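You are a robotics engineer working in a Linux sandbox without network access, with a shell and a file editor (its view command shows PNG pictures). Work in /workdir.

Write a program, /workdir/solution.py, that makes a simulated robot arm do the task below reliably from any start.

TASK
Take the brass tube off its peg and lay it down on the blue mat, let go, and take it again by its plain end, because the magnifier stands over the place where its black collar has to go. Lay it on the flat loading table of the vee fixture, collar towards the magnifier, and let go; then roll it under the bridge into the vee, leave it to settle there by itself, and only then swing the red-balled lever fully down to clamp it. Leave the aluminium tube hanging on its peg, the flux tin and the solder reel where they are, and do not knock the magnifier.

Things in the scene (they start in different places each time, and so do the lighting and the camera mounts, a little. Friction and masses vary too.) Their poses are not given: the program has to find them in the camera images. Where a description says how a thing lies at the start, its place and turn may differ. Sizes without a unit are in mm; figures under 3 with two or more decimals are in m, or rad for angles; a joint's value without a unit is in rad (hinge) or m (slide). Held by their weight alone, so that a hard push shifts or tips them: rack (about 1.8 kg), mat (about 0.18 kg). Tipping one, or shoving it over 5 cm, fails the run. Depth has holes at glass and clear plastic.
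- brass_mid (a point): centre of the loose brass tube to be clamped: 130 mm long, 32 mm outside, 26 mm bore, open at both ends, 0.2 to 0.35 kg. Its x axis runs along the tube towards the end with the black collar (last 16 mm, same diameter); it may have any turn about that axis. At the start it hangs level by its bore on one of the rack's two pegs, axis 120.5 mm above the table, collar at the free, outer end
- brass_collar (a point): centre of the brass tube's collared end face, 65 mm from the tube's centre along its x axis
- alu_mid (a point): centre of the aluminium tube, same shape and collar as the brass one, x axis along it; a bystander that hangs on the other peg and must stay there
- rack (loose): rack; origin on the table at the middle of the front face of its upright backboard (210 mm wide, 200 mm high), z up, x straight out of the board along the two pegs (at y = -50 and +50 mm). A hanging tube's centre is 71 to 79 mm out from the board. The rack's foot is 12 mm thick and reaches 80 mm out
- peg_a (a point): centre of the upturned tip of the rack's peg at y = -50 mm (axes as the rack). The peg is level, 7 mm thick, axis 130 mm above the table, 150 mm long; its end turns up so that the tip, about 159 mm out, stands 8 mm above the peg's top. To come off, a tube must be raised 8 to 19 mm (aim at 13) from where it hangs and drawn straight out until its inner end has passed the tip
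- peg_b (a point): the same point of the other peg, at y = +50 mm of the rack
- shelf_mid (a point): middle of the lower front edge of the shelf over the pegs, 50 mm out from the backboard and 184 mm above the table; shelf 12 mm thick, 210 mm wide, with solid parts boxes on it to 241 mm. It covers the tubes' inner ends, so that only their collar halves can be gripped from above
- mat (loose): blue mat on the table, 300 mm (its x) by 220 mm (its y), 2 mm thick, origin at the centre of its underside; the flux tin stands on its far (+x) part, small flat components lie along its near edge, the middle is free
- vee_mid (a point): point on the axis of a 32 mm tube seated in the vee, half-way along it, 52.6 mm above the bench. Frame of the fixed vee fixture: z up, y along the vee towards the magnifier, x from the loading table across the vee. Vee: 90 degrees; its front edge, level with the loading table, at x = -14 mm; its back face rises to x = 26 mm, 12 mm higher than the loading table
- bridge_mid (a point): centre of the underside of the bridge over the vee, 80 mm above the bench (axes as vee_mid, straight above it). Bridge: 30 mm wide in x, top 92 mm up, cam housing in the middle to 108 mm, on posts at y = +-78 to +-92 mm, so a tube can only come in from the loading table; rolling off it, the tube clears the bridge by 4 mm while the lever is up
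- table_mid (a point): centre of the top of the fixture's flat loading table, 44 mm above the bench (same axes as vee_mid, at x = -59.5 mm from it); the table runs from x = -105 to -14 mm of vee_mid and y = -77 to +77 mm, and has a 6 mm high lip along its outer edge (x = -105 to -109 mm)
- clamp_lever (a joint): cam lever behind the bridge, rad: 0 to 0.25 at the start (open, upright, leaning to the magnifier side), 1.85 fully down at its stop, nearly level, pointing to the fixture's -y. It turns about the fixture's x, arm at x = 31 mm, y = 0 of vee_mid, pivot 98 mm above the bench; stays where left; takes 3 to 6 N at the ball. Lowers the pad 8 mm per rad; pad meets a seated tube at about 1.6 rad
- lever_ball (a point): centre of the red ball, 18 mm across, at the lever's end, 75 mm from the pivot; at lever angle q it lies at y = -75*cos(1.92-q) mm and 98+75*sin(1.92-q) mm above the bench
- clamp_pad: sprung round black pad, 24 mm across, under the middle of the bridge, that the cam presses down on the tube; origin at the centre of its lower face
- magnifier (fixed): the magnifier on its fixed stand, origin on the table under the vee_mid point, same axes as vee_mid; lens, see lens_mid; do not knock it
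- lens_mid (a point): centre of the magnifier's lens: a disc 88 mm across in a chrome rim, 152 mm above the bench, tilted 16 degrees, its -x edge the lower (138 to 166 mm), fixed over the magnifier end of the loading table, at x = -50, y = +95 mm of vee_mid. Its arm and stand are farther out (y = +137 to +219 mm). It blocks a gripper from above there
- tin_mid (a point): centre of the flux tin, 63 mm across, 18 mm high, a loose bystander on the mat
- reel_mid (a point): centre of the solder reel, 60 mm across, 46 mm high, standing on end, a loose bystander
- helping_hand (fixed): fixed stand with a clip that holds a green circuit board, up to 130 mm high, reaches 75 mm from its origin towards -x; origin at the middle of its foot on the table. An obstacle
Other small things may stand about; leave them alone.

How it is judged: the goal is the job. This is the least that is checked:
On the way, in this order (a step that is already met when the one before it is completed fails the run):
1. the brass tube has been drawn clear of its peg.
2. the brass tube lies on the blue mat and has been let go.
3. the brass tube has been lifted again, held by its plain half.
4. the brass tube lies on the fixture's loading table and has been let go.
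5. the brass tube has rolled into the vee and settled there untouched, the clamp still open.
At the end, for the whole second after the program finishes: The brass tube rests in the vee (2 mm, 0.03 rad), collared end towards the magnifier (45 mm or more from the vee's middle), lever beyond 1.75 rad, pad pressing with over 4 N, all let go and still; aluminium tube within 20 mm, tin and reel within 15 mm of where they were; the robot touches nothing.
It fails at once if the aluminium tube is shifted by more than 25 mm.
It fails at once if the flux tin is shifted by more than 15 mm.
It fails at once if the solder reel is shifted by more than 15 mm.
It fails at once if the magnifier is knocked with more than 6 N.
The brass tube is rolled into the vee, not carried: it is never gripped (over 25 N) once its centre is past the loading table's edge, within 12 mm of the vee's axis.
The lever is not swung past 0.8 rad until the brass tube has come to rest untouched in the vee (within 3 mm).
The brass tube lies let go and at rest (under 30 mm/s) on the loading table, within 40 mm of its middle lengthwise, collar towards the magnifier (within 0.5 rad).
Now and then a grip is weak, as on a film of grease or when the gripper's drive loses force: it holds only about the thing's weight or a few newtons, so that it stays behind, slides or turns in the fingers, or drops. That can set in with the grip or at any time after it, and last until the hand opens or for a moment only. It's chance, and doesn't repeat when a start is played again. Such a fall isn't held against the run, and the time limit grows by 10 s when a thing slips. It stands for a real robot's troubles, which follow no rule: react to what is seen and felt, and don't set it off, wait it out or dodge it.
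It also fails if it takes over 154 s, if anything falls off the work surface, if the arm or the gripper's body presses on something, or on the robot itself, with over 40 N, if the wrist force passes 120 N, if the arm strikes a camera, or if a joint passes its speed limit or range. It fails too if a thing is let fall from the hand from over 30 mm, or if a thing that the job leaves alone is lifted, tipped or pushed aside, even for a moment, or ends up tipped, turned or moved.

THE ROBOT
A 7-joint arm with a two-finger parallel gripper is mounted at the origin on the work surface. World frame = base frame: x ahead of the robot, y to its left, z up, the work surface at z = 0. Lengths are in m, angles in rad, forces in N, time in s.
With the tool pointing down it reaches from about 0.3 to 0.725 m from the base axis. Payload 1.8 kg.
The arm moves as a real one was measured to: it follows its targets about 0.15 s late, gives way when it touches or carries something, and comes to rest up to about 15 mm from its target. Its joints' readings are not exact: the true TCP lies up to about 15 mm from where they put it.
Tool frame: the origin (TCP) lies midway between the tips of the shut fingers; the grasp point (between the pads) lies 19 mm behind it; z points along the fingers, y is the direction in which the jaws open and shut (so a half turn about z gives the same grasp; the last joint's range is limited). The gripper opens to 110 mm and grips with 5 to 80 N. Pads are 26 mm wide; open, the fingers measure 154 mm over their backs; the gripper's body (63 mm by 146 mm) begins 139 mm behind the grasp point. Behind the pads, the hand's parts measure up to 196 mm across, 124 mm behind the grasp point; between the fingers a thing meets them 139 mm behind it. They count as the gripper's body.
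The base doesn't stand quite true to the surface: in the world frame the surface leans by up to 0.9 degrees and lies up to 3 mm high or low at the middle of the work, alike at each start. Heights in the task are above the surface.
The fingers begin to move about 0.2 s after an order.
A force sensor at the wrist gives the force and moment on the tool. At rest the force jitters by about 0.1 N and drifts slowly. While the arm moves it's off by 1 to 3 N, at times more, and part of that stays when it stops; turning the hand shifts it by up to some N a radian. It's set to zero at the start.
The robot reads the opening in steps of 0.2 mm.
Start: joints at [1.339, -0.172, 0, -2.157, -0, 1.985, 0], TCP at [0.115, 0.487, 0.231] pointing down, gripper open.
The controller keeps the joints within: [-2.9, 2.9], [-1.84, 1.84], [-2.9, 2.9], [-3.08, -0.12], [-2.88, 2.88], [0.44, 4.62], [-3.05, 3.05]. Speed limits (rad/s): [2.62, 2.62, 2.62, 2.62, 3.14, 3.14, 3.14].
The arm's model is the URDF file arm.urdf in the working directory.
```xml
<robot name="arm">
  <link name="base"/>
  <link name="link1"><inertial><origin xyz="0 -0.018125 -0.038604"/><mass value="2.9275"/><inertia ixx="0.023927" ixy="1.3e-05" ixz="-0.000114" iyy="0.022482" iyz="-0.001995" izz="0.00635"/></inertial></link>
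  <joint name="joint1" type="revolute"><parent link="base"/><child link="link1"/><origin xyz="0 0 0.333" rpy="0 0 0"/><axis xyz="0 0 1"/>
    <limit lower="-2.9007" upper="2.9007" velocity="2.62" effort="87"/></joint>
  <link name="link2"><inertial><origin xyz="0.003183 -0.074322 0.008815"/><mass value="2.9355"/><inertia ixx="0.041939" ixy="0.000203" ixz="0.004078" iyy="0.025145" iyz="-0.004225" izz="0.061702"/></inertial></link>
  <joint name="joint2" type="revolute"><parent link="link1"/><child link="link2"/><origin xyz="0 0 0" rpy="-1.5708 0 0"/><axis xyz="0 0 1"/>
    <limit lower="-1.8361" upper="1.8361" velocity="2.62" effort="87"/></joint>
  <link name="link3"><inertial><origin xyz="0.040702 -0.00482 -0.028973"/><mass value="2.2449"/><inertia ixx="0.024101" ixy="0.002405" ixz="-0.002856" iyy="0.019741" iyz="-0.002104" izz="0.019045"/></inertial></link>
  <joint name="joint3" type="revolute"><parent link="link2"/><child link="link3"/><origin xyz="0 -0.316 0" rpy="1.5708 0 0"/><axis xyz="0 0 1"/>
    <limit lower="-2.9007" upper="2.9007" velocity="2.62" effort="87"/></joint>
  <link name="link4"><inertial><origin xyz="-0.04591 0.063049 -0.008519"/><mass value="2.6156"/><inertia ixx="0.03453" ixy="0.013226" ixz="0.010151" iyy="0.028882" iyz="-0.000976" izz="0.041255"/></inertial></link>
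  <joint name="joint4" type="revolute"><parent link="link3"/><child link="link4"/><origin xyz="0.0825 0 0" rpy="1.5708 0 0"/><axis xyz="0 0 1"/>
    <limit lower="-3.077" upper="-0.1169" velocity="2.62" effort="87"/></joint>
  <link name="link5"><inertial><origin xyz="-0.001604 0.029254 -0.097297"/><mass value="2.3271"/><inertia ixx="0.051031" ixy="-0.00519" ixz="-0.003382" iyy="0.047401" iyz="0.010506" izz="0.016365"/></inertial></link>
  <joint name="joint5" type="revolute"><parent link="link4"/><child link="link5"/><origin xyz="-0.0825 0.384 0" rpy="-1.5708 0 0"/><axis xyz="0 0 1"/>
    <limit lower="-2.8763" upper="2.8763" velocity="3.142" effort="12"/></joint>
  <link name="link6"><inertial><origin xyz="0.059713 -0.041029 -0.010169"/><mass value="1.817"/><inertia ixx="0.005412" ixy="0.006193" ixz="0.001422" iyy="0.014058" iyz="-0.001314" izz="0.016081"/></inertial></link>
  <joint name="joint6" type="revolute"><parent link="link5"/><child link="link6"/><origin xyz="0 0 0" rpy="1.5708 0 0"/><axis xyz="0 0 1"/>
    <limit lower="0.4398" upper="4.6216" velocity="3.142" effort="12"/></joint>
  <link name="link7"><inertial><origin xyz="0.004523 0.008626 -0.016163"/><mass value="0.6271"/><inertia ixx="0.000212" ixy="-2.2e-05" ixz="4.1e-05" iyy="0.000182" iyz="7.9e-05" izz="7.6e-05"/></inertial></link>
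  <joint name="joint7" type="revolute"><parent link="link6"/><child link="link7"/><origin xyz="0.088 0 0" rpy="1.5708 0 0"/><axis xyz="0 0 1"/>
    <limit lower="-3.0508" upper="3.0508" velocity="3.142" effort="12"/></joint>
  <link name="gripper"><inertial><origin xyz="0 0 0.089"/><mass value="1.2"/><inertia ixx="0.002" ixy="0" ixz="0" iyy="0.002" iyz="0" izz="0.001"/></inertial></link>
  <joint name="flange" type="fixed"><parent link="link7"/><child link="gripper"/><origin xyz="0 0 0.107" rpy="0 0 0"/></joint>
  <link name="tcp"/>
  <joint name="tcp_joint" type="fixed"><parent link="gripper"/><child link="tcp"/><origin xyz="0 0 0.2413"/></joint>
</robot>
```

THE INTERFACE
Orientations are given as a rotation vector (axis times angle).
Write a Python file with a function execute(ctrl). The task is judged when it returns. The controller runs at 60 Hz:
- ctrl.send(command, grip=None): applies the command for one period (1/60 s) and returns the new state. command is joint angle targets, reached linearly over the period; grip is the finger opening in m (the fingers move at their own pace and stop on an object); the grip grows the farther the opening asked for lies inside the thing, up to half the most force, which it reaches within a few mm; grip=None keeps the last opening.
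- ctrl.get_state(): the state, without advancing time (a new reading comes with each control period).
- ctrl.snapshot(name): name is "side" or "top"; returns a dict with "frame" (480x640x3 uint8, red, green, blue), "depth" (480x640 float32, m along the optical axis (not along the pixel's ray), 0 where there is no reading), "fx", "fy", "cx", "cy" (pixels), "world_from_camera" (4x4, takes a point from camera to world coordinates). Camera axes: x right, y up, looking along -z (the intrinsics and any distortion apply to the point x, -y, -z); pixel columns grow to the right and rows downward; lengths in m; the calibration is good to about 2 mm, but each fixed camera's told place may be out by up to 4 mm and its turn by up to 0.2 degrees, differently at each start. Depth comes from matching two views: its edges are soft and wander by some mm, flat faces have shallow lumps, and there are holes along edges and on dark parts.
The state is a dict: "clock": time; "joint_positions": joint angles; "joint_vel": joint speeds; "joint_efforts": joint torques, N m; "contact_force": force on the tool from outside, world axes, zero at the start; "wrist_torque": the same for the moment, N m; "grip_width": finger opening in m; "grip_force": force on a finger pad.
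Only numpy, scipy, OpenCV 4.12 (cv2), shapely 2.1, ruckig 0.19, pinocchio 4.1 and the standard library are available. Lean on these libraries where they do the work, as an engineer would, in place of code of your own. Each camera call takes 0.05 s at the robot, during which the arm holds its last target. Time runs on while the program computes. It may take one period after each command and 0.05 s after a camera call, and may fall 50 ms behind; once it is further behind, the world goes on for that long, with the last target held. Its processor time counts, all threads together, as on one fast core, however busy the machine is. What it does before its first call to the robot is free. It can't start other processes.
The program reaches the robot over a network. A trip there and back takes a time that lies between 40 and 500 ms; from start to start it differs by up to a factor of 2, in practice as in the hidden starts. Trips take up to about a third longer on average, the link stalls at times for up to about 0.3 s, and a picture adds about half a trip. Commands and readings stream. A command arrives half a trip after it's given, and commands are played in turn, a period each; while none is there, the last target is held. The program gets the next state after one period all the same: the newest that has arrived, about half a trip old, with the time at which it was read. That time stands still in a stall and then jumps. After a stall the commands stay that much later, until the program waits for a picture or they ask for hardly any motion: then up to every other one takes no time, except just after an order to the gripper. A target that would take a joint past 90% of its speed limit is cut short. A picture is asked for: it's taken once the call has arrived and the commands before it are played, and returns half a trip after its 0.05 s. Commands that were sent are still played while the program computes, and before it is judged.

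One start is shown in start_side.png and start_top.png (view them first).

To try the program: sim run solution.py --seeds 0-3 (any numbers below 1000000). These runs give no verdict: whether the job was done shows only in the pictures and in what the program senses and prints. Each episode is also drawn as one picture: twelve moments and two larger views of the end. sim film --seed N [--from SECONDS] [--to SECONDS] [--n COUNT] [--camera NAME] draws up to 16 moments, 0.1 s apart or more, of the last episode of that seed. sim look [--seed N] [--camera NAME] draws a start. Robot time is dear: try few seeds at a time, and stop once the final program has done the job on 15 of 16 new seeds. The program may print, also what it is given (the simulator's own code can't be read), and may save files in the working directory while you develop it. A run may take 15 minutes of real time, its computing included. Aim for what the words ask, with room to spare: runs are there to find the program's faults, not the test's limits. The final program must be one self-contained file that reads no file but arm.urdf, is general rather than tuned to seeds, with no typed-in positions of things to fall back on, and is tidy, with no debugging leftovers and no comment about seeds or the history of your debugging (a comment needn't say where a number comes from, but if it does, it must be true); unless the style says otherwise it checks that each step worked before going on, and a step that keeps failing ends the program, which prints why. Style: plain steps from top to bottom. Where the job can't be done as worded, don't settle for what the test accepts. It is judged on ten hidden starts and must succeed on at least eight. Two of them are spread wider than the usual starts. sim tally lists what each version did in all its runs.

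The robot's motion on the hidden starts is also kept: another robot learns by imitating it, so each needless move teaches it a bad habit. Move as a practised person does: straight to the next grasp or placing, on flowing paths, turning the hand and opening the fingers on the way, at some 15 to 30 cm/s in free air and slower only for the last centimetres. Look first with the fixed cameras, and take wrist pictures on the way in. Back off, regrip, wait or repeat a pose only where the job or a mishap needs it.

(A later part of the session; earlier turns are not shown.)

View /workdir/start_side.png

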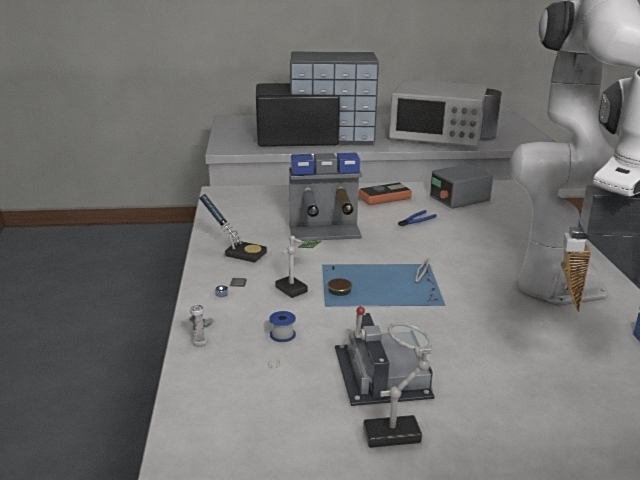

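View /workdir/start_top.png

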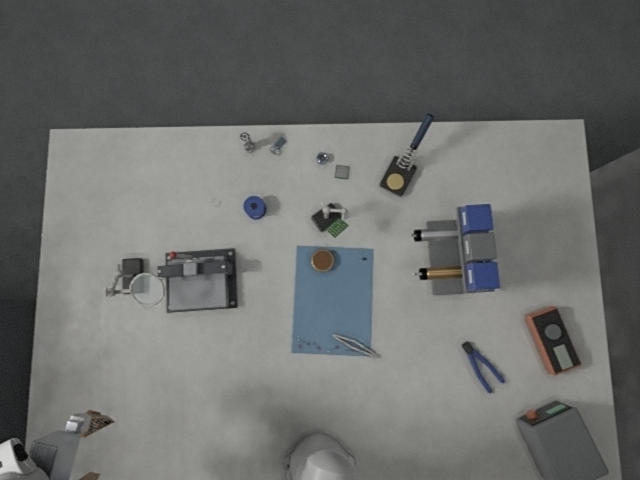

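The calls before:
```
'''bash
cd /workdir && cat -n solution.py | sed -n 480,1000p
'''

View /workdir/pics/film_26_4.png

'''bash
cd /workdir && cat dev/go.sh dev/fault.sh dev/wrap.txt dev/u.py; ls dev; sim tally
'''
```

```text
   480	        """Points of all that stands on the bench or lies on the mat, but for the robot and the brass tube."""
   481	        solid = top.points[(cv2.medianBlur(top.height, 3) > 0.012) & (top.height > 0.012)]
   482	        solid = solid[(solid[:, 0] > 0.27) & (solid[:, 2] < 0.26) & (np.hypot(*solid[:, :2].T) < 0.9)]
   483	        near = local(tube_frame(self.hanging), solid)
   484	        solid = solid[(abs(near[:, 1]) > 0.025) | (abs(near[:, 0] - 0.03) > 0.06)]
   485	        x, y = np.mgrid[-0.14:0.141:0.004, -0.1:0.101:0.004].reshape(2, -1)
   486	        on_mat = apply(self.mat, np.c_[x, y, np.full(len(x), 0.01)])
   487	        blue = top.read(top.blue / (0.1 - top.dark), on_mat)
   488	        litter = on_mat[(blue < 0.5 * np.median(blue)) & (top.read(grow(top.height, 5), on_mat) < 0.05)]
   489	        pegs = [apply(self.rack, line((0.05, y, 0.14), (PEG_TIP, y, 0.14))[:, 0]) for y in (-0.05, 0.05)]
   490	        return np.vstack([solid[::2], litter, *pegs])
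   491	
   492	    def look(self, name):
   493	        return View(self.ctrl.snapshot(name), self.to_bench[name])
   494	
   495	    def in_lane(self, y, z):
   496	        """The tube lined up with the vee, in the lane over the loading table."""
   497	        return Tube(apply(self.fixture, [LAY_X, y, z]), self.vee_yaw)
   498	
   499	    def over_table(self, tube):
   500	        x, y, _ = local(self.fixture, tube.mid)
   501	        return -0.115 < x < -0.014 and ENTRY_Y < y < 0.08 and tube.mid[2] > TABLE_Z
   502	
   503	    def ready_to_roll(self, tube):
   504	        """On the loading table, lined up with the vee and well clear of the bridge's posts."""
   505	        return (self.over_table(tube) and abs(local(self.fixture, tube.mid)[1]) < 0.009
   506	                and abs(wrap(tube.yaw - self.vee_yaw)) < 0.12)
   507	
   508	    def on_mat(self, tube):
   509	        return (abs(local(self.mat, tube.mid)) < [0.13, 0.09, 0.026]).all()
   510	
   511	    def room_to_grasp(self, tube, place, opening):
   512	        """Least sideways distance from the open hand, at its grasp on the lying tube, to an obstacle."""
   513	        p = local(tube_frame(tube), self.obstacles) - [place, 0, tube.mid[2] - BITE]
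   514	        p = p[p[:, 2] > 0.003]
   515	        return np.maximum(abs(p[:, 0]) - np.where(p[:, 2] < 0.11, 0.013, 0.032),
   516	                          abs(p[:, 1]) - opening / 2 - np.minimum(0.004 + 0.42 * p[:, 2], 0.044)).min()
   517	
   518	    def free_place_on_mat(self):
   519	        """The place nearest the mat's middle that leaves room for the tube and the open hand."""
   520	        half_width = np.minimum(0.04 + 0.4 * self.obstacles[:, 2], 0.075)
   521	
   522	        def merit(tube):
   523	            p = abs(local(tube_frame(tube), self.obstacles)[:, :2])
   524	            room = np.maximum(p[:, 0] - TUBE_HALF, p[:, 1] - half_width).min()
   525	            ends = local(self.mat, tube.mid + np.outer([-TUBE_HALF, TUBE_HALF], heading(tube.yaw)))
   526	            inside = ([0.15, 0.11] - abs(ends[:, :2])).min()
   527	            return min(room, 0.035, 2.5 * inside) - 0.1 * np.linalg.norm(local(self.mat, tube.mid)[:2])
   528	
   529	        places = [Tube(apply(self.mat, [x, y, MAT_Z + TUBE_R]), self.vee_yaw)
   530	                  for x in np.arange(-0.06, 0.061, 0.01) for y in np.arange(-0.04, 0.041, 0.01)]
   531	        return max(places, key=merit)
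   532	
   533	    def highest_between(self, a, b):
   534	        """Height of the tallest obstacle under the tube and the fingers on their way from a to b."""
   535	        highest = MAT_Z
   536	        for t in np.linspace(0, 1, 12):
   537	            p = abs(local(tube_frame(Tube(a.mid + t * (b.mid - a.mid), a.yaw + t * (b.yaw - a.yaw))), self.obstacles))
   538	            highest = p[(p[:, 0] < TUBE_HALF + 0.008) & (p[:, 1] < 0.05), 2].max(initial=highest)
   539	        return highest
   540	
   541	
   542	# ---------------------------------------------------------------- the arm
   543	
   544	# A leg runs straight to a pose, or through a list of poses. The next leg starts when only `blend`
   545	# is left to go, which rounds the corner. `grip` is an opening to order as the leg starts.
   546	Leg = namedtuple("Leg", "goal speed blend grip", defaults=(FAST, 0.0, None))
   547	
   548	
   549	def progress(length, speed):
   550	    """Share of a leg covered at each period, with limited jerk."""
   551	    task, path = ruckig.InputParameter(1), ruckig.Trajectory(1)
   552	    task.current_position, task.target_position = [0.0], [length]
   553	    task.max_velocity, task.max_acceleration, task.max_jerk = [speed], [0.7], [3.5]
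   554	    ruckig.Ruckig(1).calculate(task, path)
   555	    return np.array([path.at_time(min(t, path.duration))[0][0] for t in np.arange(DT, path.duration + DT, DT)]) / length
   556	
   557	
   558	class Arm:
   559	    """Moves the hand through poses, leading the soft arm by what friction and load would hold back."""
   560	    WILLING = np.array([1, 1, 0.1, 1, 1, 1, 1])     # the upper arm twists only where it has to
   561	
   562	    def __init__(self, ctrl, level):
   563	        self.ctrl, self.level = ctrl, level
   564	        self.model = pin.buildModelFromUrdf("arm.urdf")
   565	        self.data = self.model.createData()
   566	        self.tcp, self.flange = self.model.getFrameId("tcp"), self.model.getFrameId("gripper")
   567	        self.state = ctrl.get_state()
   568	        self.q = self.state["joint_positions"] + JOINT_ZERO
   569	        self.speed, self.lead = np.zeros(7), np.zeros(7)
   570	        self.sliding = np.zeros(7)      # direction in which each joint last moved
   571	        self.forces = deque([np.zeros(3)], maxlen=5)
   572	        self.offset = np.zeros(3)       # where the camera sees the hand, less where the joints put it
   573	        self.payload = 0.0              # weight in the hand
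   574	        self.drag = 0.0                 # force that resists the hand's motion
   575	        self.grip = None
   576	        self.place, self.gap = None, None   # where the tube is held, and the fingers' gap when they took it
   577	        roll, pitch, yaw = pin.rpy.matrixToRpy(self.hand()[:3, :3])
   578	        self.pose = self.start = pose(self.hand()[:3, 3], yaw, -pitch, wrap(roll - np.pi))
   579	
   580	    def forward(self, q):
   581	        pin.framesForwardKinematics(self.model, self.data, q)
   582	        T = self.level @ self.data.oMf[self.tcp].homogeneous
   583	        T[:3, 3] += self.offset
   584	        return T
   585	
   586	    def jacobian(self, q, frame_id):
   587	        return pin.computeFrameJacobian(self.model, self.data, q, frame_id, pin.LOCAL_WORLD_ALIGNED)
   588	
   589	    def hand(self):
   590	        """The hand's measured frame."""
   591	        return self.forward(self.state["joint_positions"] + JOINT_ZERO)
   592	
   593	    def force(self):
   594	        return np.median(self.forces, axis=0)
   595	
   596	    def towards(self, q, goal, untwist=0.0):
   597	        """One step of inverse kinematics."""
   598	        T, J = self.forward(q), self.jacobian(q, self.tcp)
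   599	        error = np.r_[goal[:3] - T[:3, 3], pin.log3(attitude(*goal[3:]) @ T[:3, :3].T)]
   600	        error *= min(1, 0.04 / (np.linalg.norm(error) + 1e-9))
   601	        wish = -untwist * q * [0, 0, 1, 0, 0, 0, 0]
   602	        JW = J * self.WILLING
   603	        return q + wish + JW.T @ np.linalg.solve(JW @ J.T + 1e-4 * np.eye(6), error - J @ wish)
   604	
   605	    def elbow_allows(self, goal):
   606	        q = self.q
   607	        for _ in range(25):
   608	            q = self.towards(q, goal)
   609	        return q[3] > -2.95
   610	
   611	    def step(self, goal):
   612	        """One control period towards the pose."""
   613	        q = self.towards(self.q, goal, min(0.05, 5 * np.linalg.norm(goal - self.pose)))
   614	        speed, travel = (q - self.q) / DT, goal[:3] - self.pose[:3]
   615	        self.sliding = np.clip(self.sliding + (q - self.q) / 0.002, -1, 1)
   616	        force = self.payload * UP + self.drag * travel / (np.linalg.norm(travel) + 1e-5)
   617	        gravity = pin.computeGeneralizedGravity(self.model, self.data, q).copy()
   618	        inertia = pin.rnea(self.model, self.data, q, speed, (speed - self.speed) / DT) - gravity
   619	        J = self.jacobian(q, self.flange)
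   620	        torque = (JOINT_FRICTION * self.sliding + EXTRA_WEIGHT * gravity + inertia
   621	                  + 0.5 * (J.T @ FLANGE_DAMPER @ J + JOINT_DAMPER) @ speed + self.jacobian(q, self.tcp)[:3].T @ force)
   622	        lead = np.linalg.solve(J.T @ FLANGE_SPRING @ J + JOINT_SPRING, torque)
   623	        change = 0.4 * (lead - self.lead)
   624	        self.lead += change * min(1, 0.01 / (abs(change).max() + 1e-9))
   625	        self.q, self.speed, self.pose = q, speed, goal
   626	        state = self.ctrl.send(q + self.lead - JOINT_ZERO, self.grip)
   627	        if state["clock"] > self.state["clock"]:
   628	            self.forces.append(state["contact_force"])
   629	        self.state = state
   630	
   631	    def move(self, *legs, watch=None):
   632	        """Run the legs. If `watch` names a trouble on the way, brake and raise it."""
   633	        poses, orders, at, begin = np.array([self.pose]), {}, self.pose, 0
   634	        for leg in legs:
   635	            path = np.vstack([at, leg.goal]) - at
   636	            spans = np.diff(path, axis=0)
   637	            turns = (abs(spans[:, 3:]) * [0.2, 0.15, 0.4]).max(axis=1)
   638	            marks = np.cumsum(np.r_[0, np.maximum(np.linalg.norm(spans[:, :3], axis=1), turns) + 1e-5])
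   639	            share = progress(marks[-1], leg.speed)
   640	            poses = np.pad(poses, ((0, max(0, begin + len(share) - len(poses))), (0, 0)), "edge")
   641	            covered = marks[-1] * np.pad(share, (0, len(poses) - begin - len(share)), "edge")
   642	            poses[begin:] += np.array([np.interp(covered, marks, column) for column in path.T]).T
   643	            if leg.grip is not None:
   644	                orders[begin] = leg.grip
   645	            begin += max(1, np.searchsorted(share, 1 - leg.blend / marks[-1]))
   646	            at = at + path[-1]
   647	        for i, goal in enumerate(poses):
   648	            self.grip = orders.get(i, self.grip)
   649	            travel = goal - self.pose
   650	            self.step(goal)
   651	            trouble = watch and watch()
   652	            if trouble:
   653	                for share in np.linspace(1, 0, 14)[1:]:
   654	                    self.step(self.pose + share * travel)
   655	                raise Mishap(trouble)
   656	
   657	    def wait(self, seconds, until=lambda: False):
   658	        """Hold the pose; True if `until` came about in time."""
   659	        for _ in range(round(seconds / DT)):
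   660	            self.step(self.pose)
   661	            if until():
   662	                return True
   663	        return False
   664	
   665	    def close(self, opening):
   666	        """Close the fingers gently, wait until the readings show them stopped, and return their gap."""
   667	        wide, gaps = self.grip, deque(maxlen=6)
   668	        for _ in range(150):
   669	            clock, self.grip = self.state["clock"], max(opening, self.grip - 0.13 * DT)
   670	            self.step(self.pose)
   671	            if self.state["clock"] > clock:
   672	                gaps.append(self.state["grip_width"])
   673	            if len(gaps) == gaps.maxlen and gaps[0] < wide - 0.005 and np.ptp(gaps) < 0.0005 and self.grip == opening:
   674	                break
   675	        return self.state["grip_width"]
   676	
   677	    def let_go(self, opening):
   678	        """Open the fingers, and stop pressing the hand down on whatever holds it up."""
   679	        self.payload, self.place = 0.0, None
   680	        eased = self.pose.copy()
   681	        eased[2] += np.clip(self.hand()[2, 3] - eased[2], 0, 0.012)
   682	        self.move(Leg(eased, BRISK, 0, opening))
   683	        self.wait(0.25)
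   684	
   685	    def has_tube(self):
   686	        return self.place is not None and self.state["grip_width"] > 0.022
   687	
   688	    def grip_trouble(self):
   689	        if not self.has_tube():
   690	            return "the tube has left the fingers"
   691	        if self.state["grip_width"] < self.gap - 0.0007 or self.state["grip_force"] < 25:
   692	            return "the tube slips in the fingers"
   693	        if np.linalg.norm(self.force()) > 14:
   694	            return "the tube has met something"
   695	        return None
   696	
   697	
   698	# ---------------------------------------------------------------- the steps
   699	
   700	def picture(arm, scene, name):
   701	    """A picture with the arm at rest."""
   702	    arm.wait(0.2)
   703	    view = scene.look(name)
   704	    arm.state = arm.ctrl.get_state()
   705	    return view
   706	
   707	
   708	def grip_tube(arm, place):
   709	    """Close on the tube; a grip that comes out weak is taken afresh."""
   710	    opening = arm.grip
   711	    for _ in range(2):
   712	        gap = arm.close(SHUT_ON_TUBE)
   713	        if 0.024 < gap < 0.034 and arm.state["grip_force"] > 25:
   714	            arm.place, arm.gap, arm.payload = place, gap, TUBE_WEIGHT
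   715	            return
   716	        arm.let_go(opening)
   717	        arm.wait(0.2)
   718	        if gap <= 0.024:
   719	            break
   720	    raise Mishap("no firm grip on the tube")
   721	
   722	
   723	def drawing_path(scene, tube):
   724	    """The raised tube's places from where it hangs until it is clear of the peg.
   725	
   726	    If something tall stands in front of the peg, the collar end is tipped up over it, about the
   727	    peg's bend and no more than the bore allows.
   728	    """
   729	    start, y, _ = local(scene.rack, tube.mid)
   730	    p = local(scene.rack, scene.obstacles)
   731	    ahead = p[(abs(p[:, 0] - PEG_TIP - 0.095) < 0.07) & (abs(p[:, 1] - y) < 0.04) & (p[:, 2] > 0.09), 0]
   732	    wanted = min(0.021 / (ahead.min() - 0.01 - PEG_BEND), 0.3) if len(ahead) else 0.0
   733	    path = []
   734	    for out in np.linspace(start, PEG_TIP + TUBE_HALF + 0.018, 13):
   735	        threaded = max(PEG_BEND - (out - TUBE_HALF), 0.01)
   736	        pitch = min(wanted, 0.0105 / threaded, 2.5 * (out - start))
   737	        path.append(Tube(apply(scene.rack, [out, y, HANG_Z + PEG_LIFT + pitch * (out - PEG_BEND)]), tube.yaw, pitch))
   738	    return path
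   739	
   740	
   741	def way_to(scene, start, goal, place, below=TUBE_R):
   742	    """Legs that carry the tube from `start` to above `goal`; it reaches `below` under the grasp."""
   743	    legs = []
   744	    if scene.over_table(start):
   745	        start = at_level(start, max(start.mid[2], 0.085))
   746	        entry = scene.in_lane(ENTRY_Y, start.mid[2])._replace(yaw=start.yaw)
   747	        legs += [Leg(holding(start, place), BRISK, 0.008), Leg(holding(entry, place), BRISK, 0.015)]
   748	        start = entry
   749	    z = max(scene.highest_between(start, goal) + below + 0.025, goal.mid[2], 0.07)
   750	    if z > start.mid[2] + 0.01:
   751	        legs.append(Leg(holding(at_level(start, z), place), FAST, min(0.03, 0.5 * (z - start.mid[2]))))
   752	    return legs + [Leg(holding(at_level(goal, z), place), FAST, 0.03)]
   753	
   754	
   755	def way_down(tube, place):
   756	    return [Leg(holding(tube, place, 0.008), BRISK, 0.004), Leg(holding(tube, place, -0.002), 0.03)]
   757	
   758	
   759	def put_down(arm, opening):
   760	    """Feel that the tube's weight has left the hand, going lower if need be, and let go."""
   761	    arm.payload = 0.0
   762	    for _ in range(4):
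   763	        if arm.wait(1.0, lambda: arm.hand()[2, 3] < arm.pose[2] + 0.012 and arm.force()[2] > -0.5):
   764	            break
   765	        arm.move(Leg(arm.pose - pose(0.003 * UP, 0), SLOW))
   766	    else:
   767	        raise Mishap("the tube has not come to lie")
   768	    if not arm.has_tube():
   769	        raise Mishap("the tube has left the fingers")
   770	    arm.let_go(opening)
   771	
   772	
   773	def take_from_peg_to_mat(arm, scene, tube):
   774	    arm.move(Leg(holding(tube, 0.09, 0.13), FAST, 0.08, OPEN), Leg(holding(tube, COLLAR_HOLD, 0.045), BRISK))
   775	    side = picture(arm, scene, "side")
   776	    error = hand_error(side, arm.hand(), arm.state["grip_width"])
   777	    if error is not None:
   778	        arm.offset = arm.offset + error
   779	        arm.pose = arm.pose + pose(error, 0)
   780	    arm.move(Leg(holding(tube, COLLAR_HOLD), BRISK))
   781	    grip_tube(arm, COLLAR_HOLD)
   782	
   783	    def out():
   784	        return local(scene.rack, held(arm.pose, COLLAR_HOLD).mid)[0]
   785	
   786	    def trouble():
   787	        snagged = arm.force() @ heading(tube.yaw) < -5 and out() < PEG_TIP + TUBE_HALF
   788	        return "the tube snags on its peg" if snagged else arm.grip_trouble()
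   789	
   790	    path, spot = drawing_path(scene, tube), scene.free_place_on_mat()
   791	    poses = [holding(t, COLLAR_HOLD) for t in path]
   792	    try:
   793	        arm.move(Leg(poses[0], SLOW, 0.001), Leg(poses[1], SLOW, 0.003), Leg(poses[2:], 0.11, 0.008),
   794	                 *way_to(scene, path[-1], spot, COLLAR_HOLD), *way_down(spot, COLLAR_HOLD), watch=trouble)
   795	    except Mishap:
   796	        threaded = out() < PEG_TIP + TUBE_HALF + 0.01 and arm.pose[2] > HANG_Z - BITE - 0.005
   797	        if arm.has_tube() and threaded and out() < PEG_TIP + 0.035:
   798	            hang_back(arm, scene, tube, min(out(), 0.1))
   799	        elif arm.has_tube() and threaded:
   800	            arm.move(Leg(poses[-1], SLOW))
   801	        raise
   802	    put_down(arm, OPEN)
   803	    return spot
   804	
   805	
   806	def hang_back(arm, scene, tube, out):
   807	    """Slide a badly held tube back along its peg, to `out` from the board, and leave it hanging."""
   808	    back = tube._replace(mid=apply(scene.rack, [out, local(scene.rack, tube.mid)[1], HANG_Z]))
   809	    arm.move(Leg(holding(back, COLLAR_HOLD, 0.01), 0.08, 0.003), Leg(holding(back, COLLAR_HOLD, 0.002), SLOW))
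   810	    arm.let_go(OPEN)
   811	
   812	
   813	def grasp_for(scene, tube, places):
   814	    """The first of the places, and an opening, at which the hand can take the lying tube; or None."""
   815	    if abs(tube.yaw - np.arctan2(tube.mid[1], tube.mid[0])) > 2.8:      # beyond the last joint's range
   816	        return None
   817	    for opening, room in ((OPEN, 0.004), (RELEASE, 0.0)):
   818	        for place in places:
   819	            if scene.room_to_grasp(tube, place, opening) > room:
   820	                return place, opening
   821	    return None
   822	
   823	
   824	def pick_up(arm, tube, place, opening):
   825	    """Take the lying tube, coming over it just above if the hand is there already, else from high up."""
   826	    goal = holding(tube, place)
   827	    if np.linalg.norm(goal[:3] - arm.pose[:3]) < 0.1:
   828	        lifted = arm.pose.copy()
   829	        lifted[2] = goal[2] + 0.033
   830	        arm.move(Leg(lifted, BRISK, 0.022), Leg(holding(tube, place, 0.033), BRISK, 0.022, opening), Leg(goal, BRISK))
   831	    else:
   832	        arm.move(Leg(holding(at_level(tube, CRUISE_Z + BITE), place), FAST, 0.03, opening),
   833	                 Leg(holding(tube, place, 0.04), FAST, 0.02), Leg(goal, 0.1))
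   834	    grip_tube(arm, place)
   835	
   836	
   837	def fetch_to_mat(arm, scene, tube):
   838	    """Bring a stray tube to the mat, by whatever part of it can be reached."""
   839	    turned = tube._replace(yaw=tube.yaw - np.pi * np.sign(tube.yaw))
   840	    for taken in (tube, turned):
   841	        grasp = grasp_for(scene, taken, (0.0, 0.02, -0.02, 0.04, -0.04))
   842	        if grasp:
   843	            break
   844	    else:
   845	        raise Failed("the tube has fallen where the hand cannot reach it")
   846	    pick_up(arm, taken, *grasp)
   847	    spot = scene.free_place_on_mat()
   848	    arm.move(*way_to(scene, taken, spot, arm.place), *way_down(spot, arm.place), watch=arm.grip_trouble)
   849	    put_down(arm, OPEN)
   850	    return spot if taken is tube else spot._replace(yaw=spot.yaw - np.pi)
   851	
   852	
   853	def pushing(arm, scene, x, z):
   854	    """Shut fingertips at (x, z) behind the tube's middle, leaning as far as the elbow allows."""
   855	    for lean in np.linspace(PUSH_LEAN, 0, 8):
   856	        goal = pose(apply(scene.fixture, [x, -0.003, z]), scene.vee_yaw, tilt=-lean)
   857	        if arm.elbow_allows(goal):
   858	            break
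   859	    return goal
   860	
   861	
   862	def lay_on_table(arm, scene, tube):
   863	    """Carry the tube in under the magnifier, lay it down, draw back and see how it lies."""
   864	    place, laid = arm.place, scene.in_lane(-0.002, TABLE_Z + TUBE_R)
   865	    arm.move(*way_to(scene, tube, scene.in_lane(ENTRY_Y, 0.095), place),
   866	             Leg(holding(scene.in_lane(-0.04, 0.09), place), FAST, 0.03),
   867	             *way_down(laid, place), watch=arm.grip_trouble)
   868	    put_down(arm, RELEASE)
   869	    arm.move(Leg(holding(laid, place, 0.056), BRISK, 0.018), Leg(pushing(arm, scene, -0.11, 0.105), FAST, 0, 0.0))
   870	    tube = find_tube_on_table(picture(arm, scene, "top"), scene.fixture)
   871	    if tube is None or not scene.ready_to_roll(tube):
   872	        raise Mishap("the tube does not lie right on the loading table")
   873	    return tube
   874	
   875	
   876	def set_down_crooked(arm, scene):
   877	    """Lay a tube that may hang askew on the mat, drawing the hand away from its low end."""
   878	    place, spot = arm.place, scene.free_place_on_mat()
   879	    now, hang = held(arm.pose, place), TUBE_HALF + abs(place)
   880	    if np.linalg.norm(now.mid - spot.mid) < 0.05:
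   881	        arm.move(*way_down(spot, place))
   882	    else:
   883	        away = np.copysign(0.03, place) * heading(spot.yaw)
   884	        first, spot = spot._replace(mid=spot.mid - away), spot._replace(mid=spot.mid + away)
   885	        slant = [holding(first, place, hang - TUBE_R), holding(first._replace(mid=first.mid + away), place, hang - 0.028),
   886	                 holding(spot, place, hang - 0.05), holding(spot, place, 0.01)]
   887	        arm.move(*way_to(scene, now, first, place, below=hang), Leg(slant, 0.08, 0.004), *way_down(spot, place))
   888	    put_down(arm, OPEN)
   889	    return spot
   890	
   891	
   892	def recover(arm, scene):
   893	    """Return where the tube is, with the hand empty.
   894	
   895	    A tube still in the hand is laid on the mat. Otherwise the arm leaves the top camera's sight
   896	    and the tube is looked for until it lies still.
   897	    """
   898	    if arm.has_tube():
   899	        try:
   900	            return set_down_crooked(arm, scene)
   901	        except Mishap as trouble:
   902	            print(f"Mishap: {trouble}")
   903	    arm.let_go(max(arm.grip, RELEASE))
   904	    clear = pose(np.r_[arm.pose[:2], max(arm.pose[2], CRUISE_Z + 0.015)], arm.pose[3])
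   905	    arm.move(Leg(clear, FAST, 0.03), Leg(arm.start, FAST))
   906	    last = None
   907	    for _ in range(8):
   908	        top = picture(arm, scene, "top")
   909	        scene.rack = find_rack(top)
   910	        scene.hanging = find_hanging_tube(top, scene.rack)
   911	        if scene.hanging is not None:
   912	            return scene.hanging
   913	        tube = find_lying_tube(top, scene.other_brass)
   914	        if tube is not None and last is not None and np.linalg.norm(tube.mid - last.mid) < 0.004:
   915	            scene.mat = find_mat(top)
   916	            azimuth = np.arctan2(tube.mid[1], tube.mid[0])
   917	            return tube._replace(yaw=azimuth + wrap(tube.yaw - azimuth))
   918	        last = tube
   919	    raise Failed("the tube is not to be seen lying still anywhere")
   920	
   921	
   922	def bring_to_table(arm, scene):
   923	    """Peg, mat, plain end, loading table; after a mishap, on from wherever the tube has got to."""
   924	    tube, was_on_mat, plain = scene.hanging, False, (PLAIN_HOLD, PLAIN_HOLD - 0.012)
   925	    for _ in range(TRIES):
   926	        try:
   927	            if tube is scene.hanging:
   928	                tube = take_from_peg_to_mat(arm, scene, tube)
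   929	            elif not was_on_mat or not grasp_for(scene, tube, plain):
   930	                tube = fetch_to_mat(arm, scene, tube)
   931	            was_on_mat = True
   932	            pick_up(arm, tube, *(grasp_for(scene, tube, plain) or (PLAIN_HOLD, RELEASE)))
   933	            return lay_on_table(arm, scene, tube)
   934	        except Mishap as trouble:
   935	            print(f"Mishap: {trouble}")
   936	            tube = recover(arm, scene)
   937	            if was_on_mat and scene.ready_to_roll(tube):
   938	                arm.move(Leg(holding(scene.in_lane(PLAIN_HOLD, CRUISE_Z + BITE), 0), FAST, 0.03, 0.0))
   939	                arm.move(Leg(pushing(arm, scene, -0.11, 0.105), FAST))
   940	                return tube
   941	            was_on_mat = was_on_mat or scene.on_mat(tube)
   942	    raise Failed("the tube could not be brought to the loading table")
   943	
   944	
   945	def roll_into_vee(arm, scene, tube):
   946	    """Set the tube rolling with a tap of the shut fingers, follow it to the edge, draw back and look."""
   947	    x = local(scene.fixture, tube.mid)[0]
   948	    for _ in range(TRIES):
   949	        rest, end = arm.pose.copy(), pushing(arm, scene, -0.029, 0.054)
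   950	        end[:3] -= 0.03 * (PUSH_LEAN + end[5]) * scene.fixture[:3, 0]      # a more upright hand needs more room
   951	        arm.move(Leg(pushing(arm, scene, x - 0.037, 0.056), BRISK, 0.004),
   952	                 Leg(pushing(arm, scene, min(x - 0.011, -0.04), 0.055), BRISK, 0.003), Leg(end, 0.045), Leg(rest, BRISK))
   953	        brass = brass_on_table(picture(arm, scene, "top"), scene.fixture, -0.075, 0.06)
   954	        if len(brass) < 25:
   955	            return
   956	        print("Mishap: the tube has not gone into the vee")
   957	        x = np.percentile(brass[:, 0], 3) + TUBE_R
   958	    raise Failed("the tube does not roll into the vee")
   959	
   960	
   961	def close_clamp(arm, scene):
   962	    """Take the red ball, swing it down against the lever's stop, let go and look."""
   963	    def on_ball(angle, rise=0.0):
   964	        return pose(apply(scene.fixture, ball_at(angle)) + (rise - 0.01) * UP, scene.vee_yaw)
   965	
   966	    angle = scene.lever
   967	    approach = [Leg(pose(apply(scene.fixture, [-0.055, -0.003, 0.205]), scene.vee_yaw), FAST, 0.05, 0.04)]
   968	    for _ in range(TRIES):
   969	        arm.move(*approach, Leg(on_ball(angle, 0.04), FAST, 0.015, 0.04), Leg(on_ball(angle), BRISK))
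   970	        arm.close(0.003)
   971	        arm.drag = 4.5
   972	        swing = [on_ball(a) for a in np.linspace(angle, max(angle, LEVER_STOP - 0.1), 30)]
   973	        arm.move(Leg(swing, 0.09, 0.003), Leg(on_ball(LEVER_STOP + 0.1), 0.025))
   974	        arm.drag = 0.0
   975	        arm.wait(0.25)
   976	        arm.move(Leg(on_ball(LEVER_STOP), BRISK, 0, 0.028))
   977	        arm.wait(0.15)
   978	        arm.move(Leg(on_ball(LEVER_STOP, 0.07), BRISK))
   979	        angle = lever_angle(picture(arm, scene, "side"), scene.fixture)
   980	        if angle > 1.77:
   981	            return
   982	        print(f"Mishap: the lever has stayed at {angle:.2f} rad")
   983	        approach = [Leg(on_ball(LEVER_STOP, 0.11), FAST, 0.02, 0.04)] if angle < 1.2 else []
   984	    raise Failed("the lever does not go fully down")
   985	
   986	
   987	def execute(ctrl):
   988	    try:
   989	        scene = Scene(ctrl)
   990	        arm = Arm(ctrl, scene.level)
   991	        tube = bring_to_table(arm, scene)
   992	        roll_into_vee(arm, scene, tube)
   993	        close_clamp(arm, scene)
   994	        print("Done: the brass tube is clamped in the vee.")
   995	    except Failed as reason:
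   996	        print(f"Stopped: {reason}.")
```

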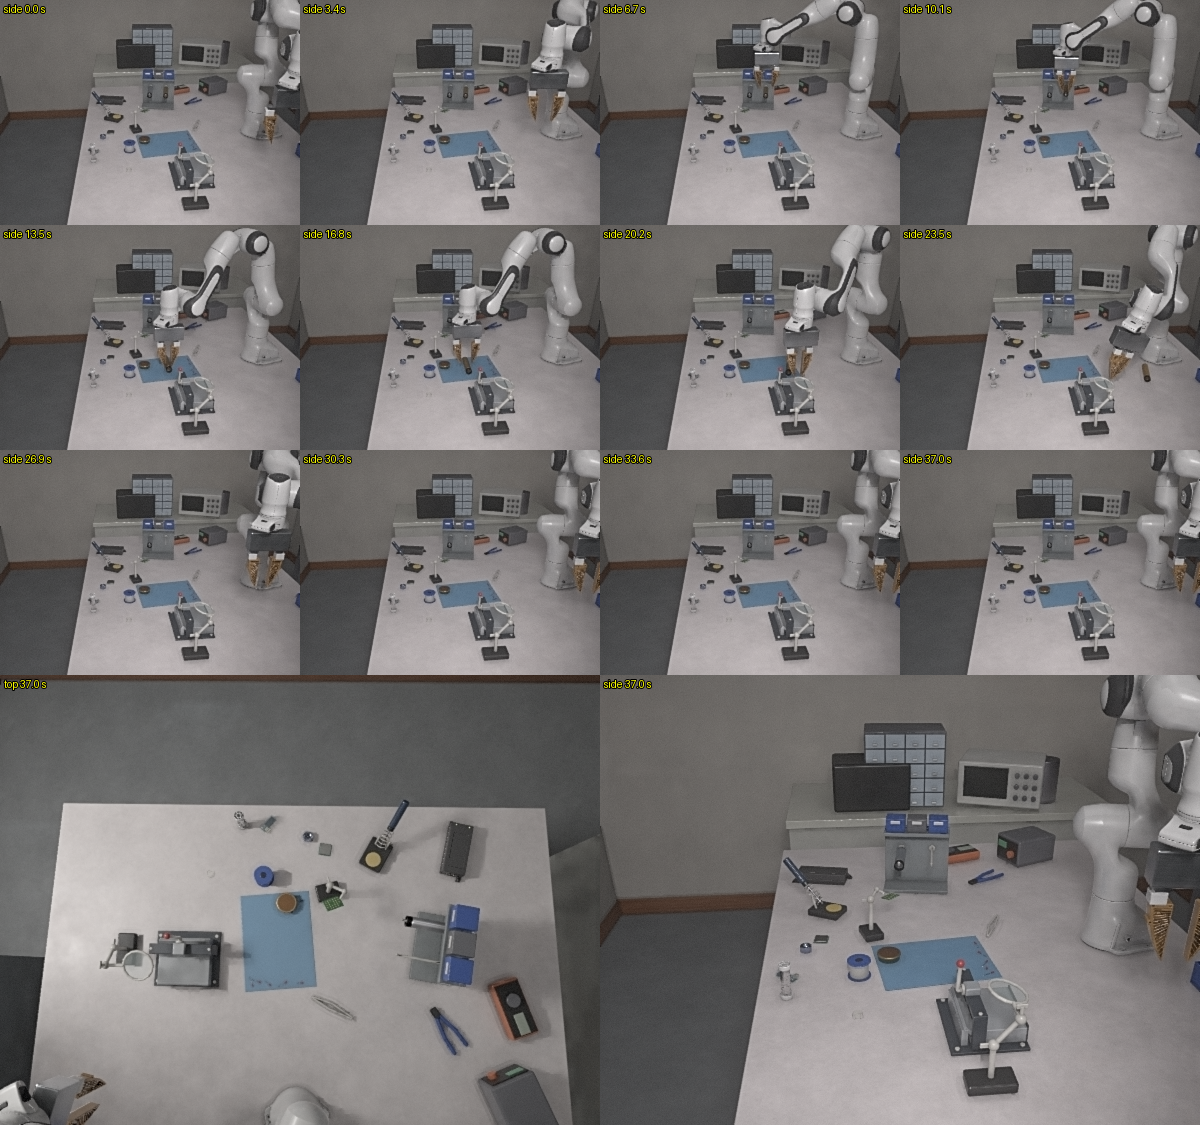

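```text
cd /workdir; cat ${2:-solution.py} dev/wrap.txt > dev/logged.py; sim run dev/logged.py --seeds $1 > dev/out.txt 2>&1
awk '/^seed [0-9]+:/{s=$2;sub(":","",s)} /LOG/{system("mv "$2" data/r"s".pkl");next} {print}' dev/out.txt
# usage: fault.sh seed grip_index start duration cmd mask
cd /workdir; cat solution.py dev/wrap.txt > dev/logged.py; cat >> dev/logged.py <<F
_n=[0,None,False]
def FAULT(a,g):
    held=a.place is not None or a.drag>0
    if held and not _n[2]:_n[0]+=1;_n[1]=0
    _n[2]=held
    if held:_n[1]+=1/60
    on=held and _n[0]==$2 and $3<_n[1]<$3+$4
    return $5 if on else g
if $6:
    def _gt(self,f=Arm.grip_trouble):
        self.state=dict(self.state,grip_force=40.);return f(self)
    Arm.grip_trouble=_gt
F
sim run dev/logged.py --seeds $1 > dev/out.txt 2>&1
awk '/^seed [0-9]+:/{s=$2;sub(":","",s)} /LOG/{system("mv "$2" data/r"s".pkl");next} {print}' dev/out.txt

_execute=execute
FAULT=None
def execute(ctrl):
    import pickle,traceback,time
    g=globals()
    class P:
        log=[];shots=[];arm=None;scene=None
        def send(s,q,gr=None):
            a=P.arm
            if FAULT:gr=FAULT(a,gr)
            st=ctrl.send(q,gr);s.log.append((np.array(q),gr,st,a.q.copy(),a.pose.copy(),a.hand()[:3,3]));return st
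        def get_state(s): return ctrl.get_state()
        def snapshot(s,n):
            r=ctrl.snapshot(n);s.shots.append((n,r,ctrl.get_state(),len(s.log),None if P.arm is None else P.arm.offset.copy()));return r
    init=Arm.__init__
    def i2(self,*a):
        P.arm=self;init(self,*a)
    Arm.__init__=i2
    def note(t,x=''):
        a=P.arm
        if a:print('%.1f'%a.state['clock'],t,x,'| trk',np.round((a.hand()[:3,3]-a.pose[:3])*1e3,1),'F',np.round(a.force(),1),'w %.1f %.0f'%(a.state['grip_width']*1e3,a.state['grip_force']))
    def spy(o,name,fmt):
        f=getattr(o,name) if o else g[name]
        def w(*a,**k):
            r=f(*a,**k);note(name,fmt(a,r));return r
        setattr(o,name,w) if o else g.__setitem__(name,w)
    spy(None,'hand_error',lambda a,r:r if r is None else np.round(r*1e3,1))
    spy(Arm,'close',lambda a,r:'');spy(Arm,'let_go',lambda a,r:'z %.1f'%(a[0].pose[2]*1e3))
    spy(None,'find_tube_on_table',lambda a,r:r and (np.round(local(a[1],r.mid)*1e3,1),round(wrap(r.yaw-yaw_of(a[1])-np.pi/2),3),'lean %.2f'%P.arm.pose[5]))
    spy(None,'brass_on_table',lambda a,r:len(r));spy(None,'lever_angle',lambda a,r:round(r,3));spy(None,'recover',lambda a,r:(r.mid.round(4),round(r.yaw,2)))
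    try:_execute(P())
    except Exception:print(traceback.format_exc()[-900:])
    name='data/r_%d.pkl'%(time.time_ns()//1000%10**10);pickle.dump((P.log,P.shots),open(name,'wb'));print('LOG',name)
import pickle,cv2,numpy as np
np.set_printoptions(precision=4,suppress=True,linewidth=160)
def load(i): return pickle.load(open(f'data/s{i}.pkl','rb'))
def cloud(s):
    d=s['depth'];v,u=np.mgrid[:480,:640]
    P=np.stack([(u-s['cx'])/s['fx']*d,-(v-s['cy'])/s['fy']*d,-d],-1)
    T=s['world_from_camera'];return P@T[:3,:3].T+T[:3,3]
def hm(z,ok,lo=-0.01,hi=0.25):
    im=cv2.applyColorMap(np.clip((z-lo)/(hi-lo)*255,0,255).astype(np.uint8),cv2.COLORMAP_TURBO);im[~ok]=0;return im
def up(im,k,i=cv2.INTER_CUBIC): return cv2.resize(im,None,fx=k,fy=k,interpolation=i)
def proj(s,p):
    T=s['world_from_camera'];c=(np.asarray(p)-T[:3,3])@T[:3,:3]
    return np.stack([s['cx']+s['fx']*c[...,0]/-c[...,2],s['cy']-s['fy']*c[...,1]/-c[...,2]],-1)
def plot(name,t,panels,W=1600,H=200):
    cols=[(0,0,220),(0,160,0),(220,0,0),(0,0,0),(200,0,200),(0,180,200),(180,180,0)];out=[]
    for title,Y in panels:
        Y=np.asarray(Y,float).reshape(len(t),-1);im=np.full((H,W,3),255,np.uint8);lo,hi=np.nanmin(Y),np.nanmax(Y)+1e-9
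        fx=lambda x:(x-t[0])/(t[-1]-t[0])*(W-1);fy=lambda y:H-5-(y-lo)/(hi-lo)*(H-10)
        for s in range(int(t[0])+1,int(t[-1])+1):
            cv2.line(im,(int(fx(s)),0),(int(fx(s)),H),(225,225,225));cv2.putText(im,str(s),(int(fx(s)),H-3),0,.35,(90,90,90))
        if lo<0<hi:cv2.line(im,(0,int(fy(0))),(W,int(fy(0))),(170,170,170))
        for k in range(Y.shape[1]):cv2.polylines(im,[np.c_[fx(t),fy(Y[:,k])].astype(np.int32)],False,cols[k%7],1,cv2.LINE_AA)
        cv2.putText(im,f'{title} [{lo:.4g},{hi:.4g}]',(5,15),0,.5,(0,0,0));im[-1]=0;out.append(im)
    cv2.imwrite(name,np.vstack(out))
def overlay(v,Es,half=55,k=6):
    uv=[v.pixel(E[:,0] if E.ndim==3 else E) for E in Es];c=np.vstack(uv);c=((c.min(0)+c.max(0))/2).astype(int)
    fr=cv2.copyMakeBorder(v.rgb.astype(np.uint8)[...,::-1],200,200,200,200,0);x,y=c+200-half
    im=up(fr[y:y+2*half,x:x+2*half],k).copy()
    for j,U in enumerate(uv):
        for p in (U+200-[x,y]+.5)*k:cv2.circle(im,tuple(p.astype(int)),1,[(0,255,0),(0,0,255),(255,255,0)][j%3],-1)
    return im
def grid(name,ims,n):
    ims=ims+[0*ims[0]]*(-len(ims)%n);cv2.imwrite(name,np.vstack([np.hstack(ims[i:i+n]) for i in range(0,len(ims),n)]))
cal.py
cal2.py
dry.py
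fault.sh
go.sh
grab.py
ident.py
kin.py
logged.py
model.py
out.txt
per.py
pl.py
probe.py
u.py
v.py
wrap.txt
version 1, dev/grab.py: 8 runs, on seeds 0-7; peak wrist force 0 N, highest fall 0 mm, largest shift of a thing to be left alone 0 mm
version 2, dev/probe.py: 3 runs, on seeds 0-2; peak wrist force 3 N, highest fall 0 mm, largest shift of a thing to be left alone 0 mm
version 3, dev/ident.py: 1 runs, on seeds 3; peak wrist force 2 N, highest fall 0 mm, largest shift of a thing to be left alone 0 mm
version 4, dev/logged.py: 1 runs, on seeds 0; peak wrist force 12 N, highest fall 1 mm, largest shift of a thing to be left alone 0 mm
version 5, dev/logged.py: 4 runs, on seeds 1-2,6-7; peak wrist force 0 N, highest fall 0 mm, largest shift of a thing to be left alone 0 mm
version 6, dev/logged.py: 4 runs, on seeds 1-2,6-7; peak wrist force 68 N, highest fall 1 mm, largest shift of a thing to be left alone 0 mm
version 7, dev/logged.py: 4 runs, on seeds 1-3,6; peak wrist force 14 N, highest fall 1 mm, largest shift of a thing to be left alone 0 mm
version 8, dev/logged.py: 1 runs, on seeds 4; peak wrist force 6 N, highest fall 646 mm, largest shift of a thing to be left alone 0 mm
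version 9, dev/logged.py: 1 runs, on seeds 5; peak wrist force 12 N, highest fall 24 mm, largest shift of a thing to be left alone 17 mm
The program as it stands hasn't run.
```

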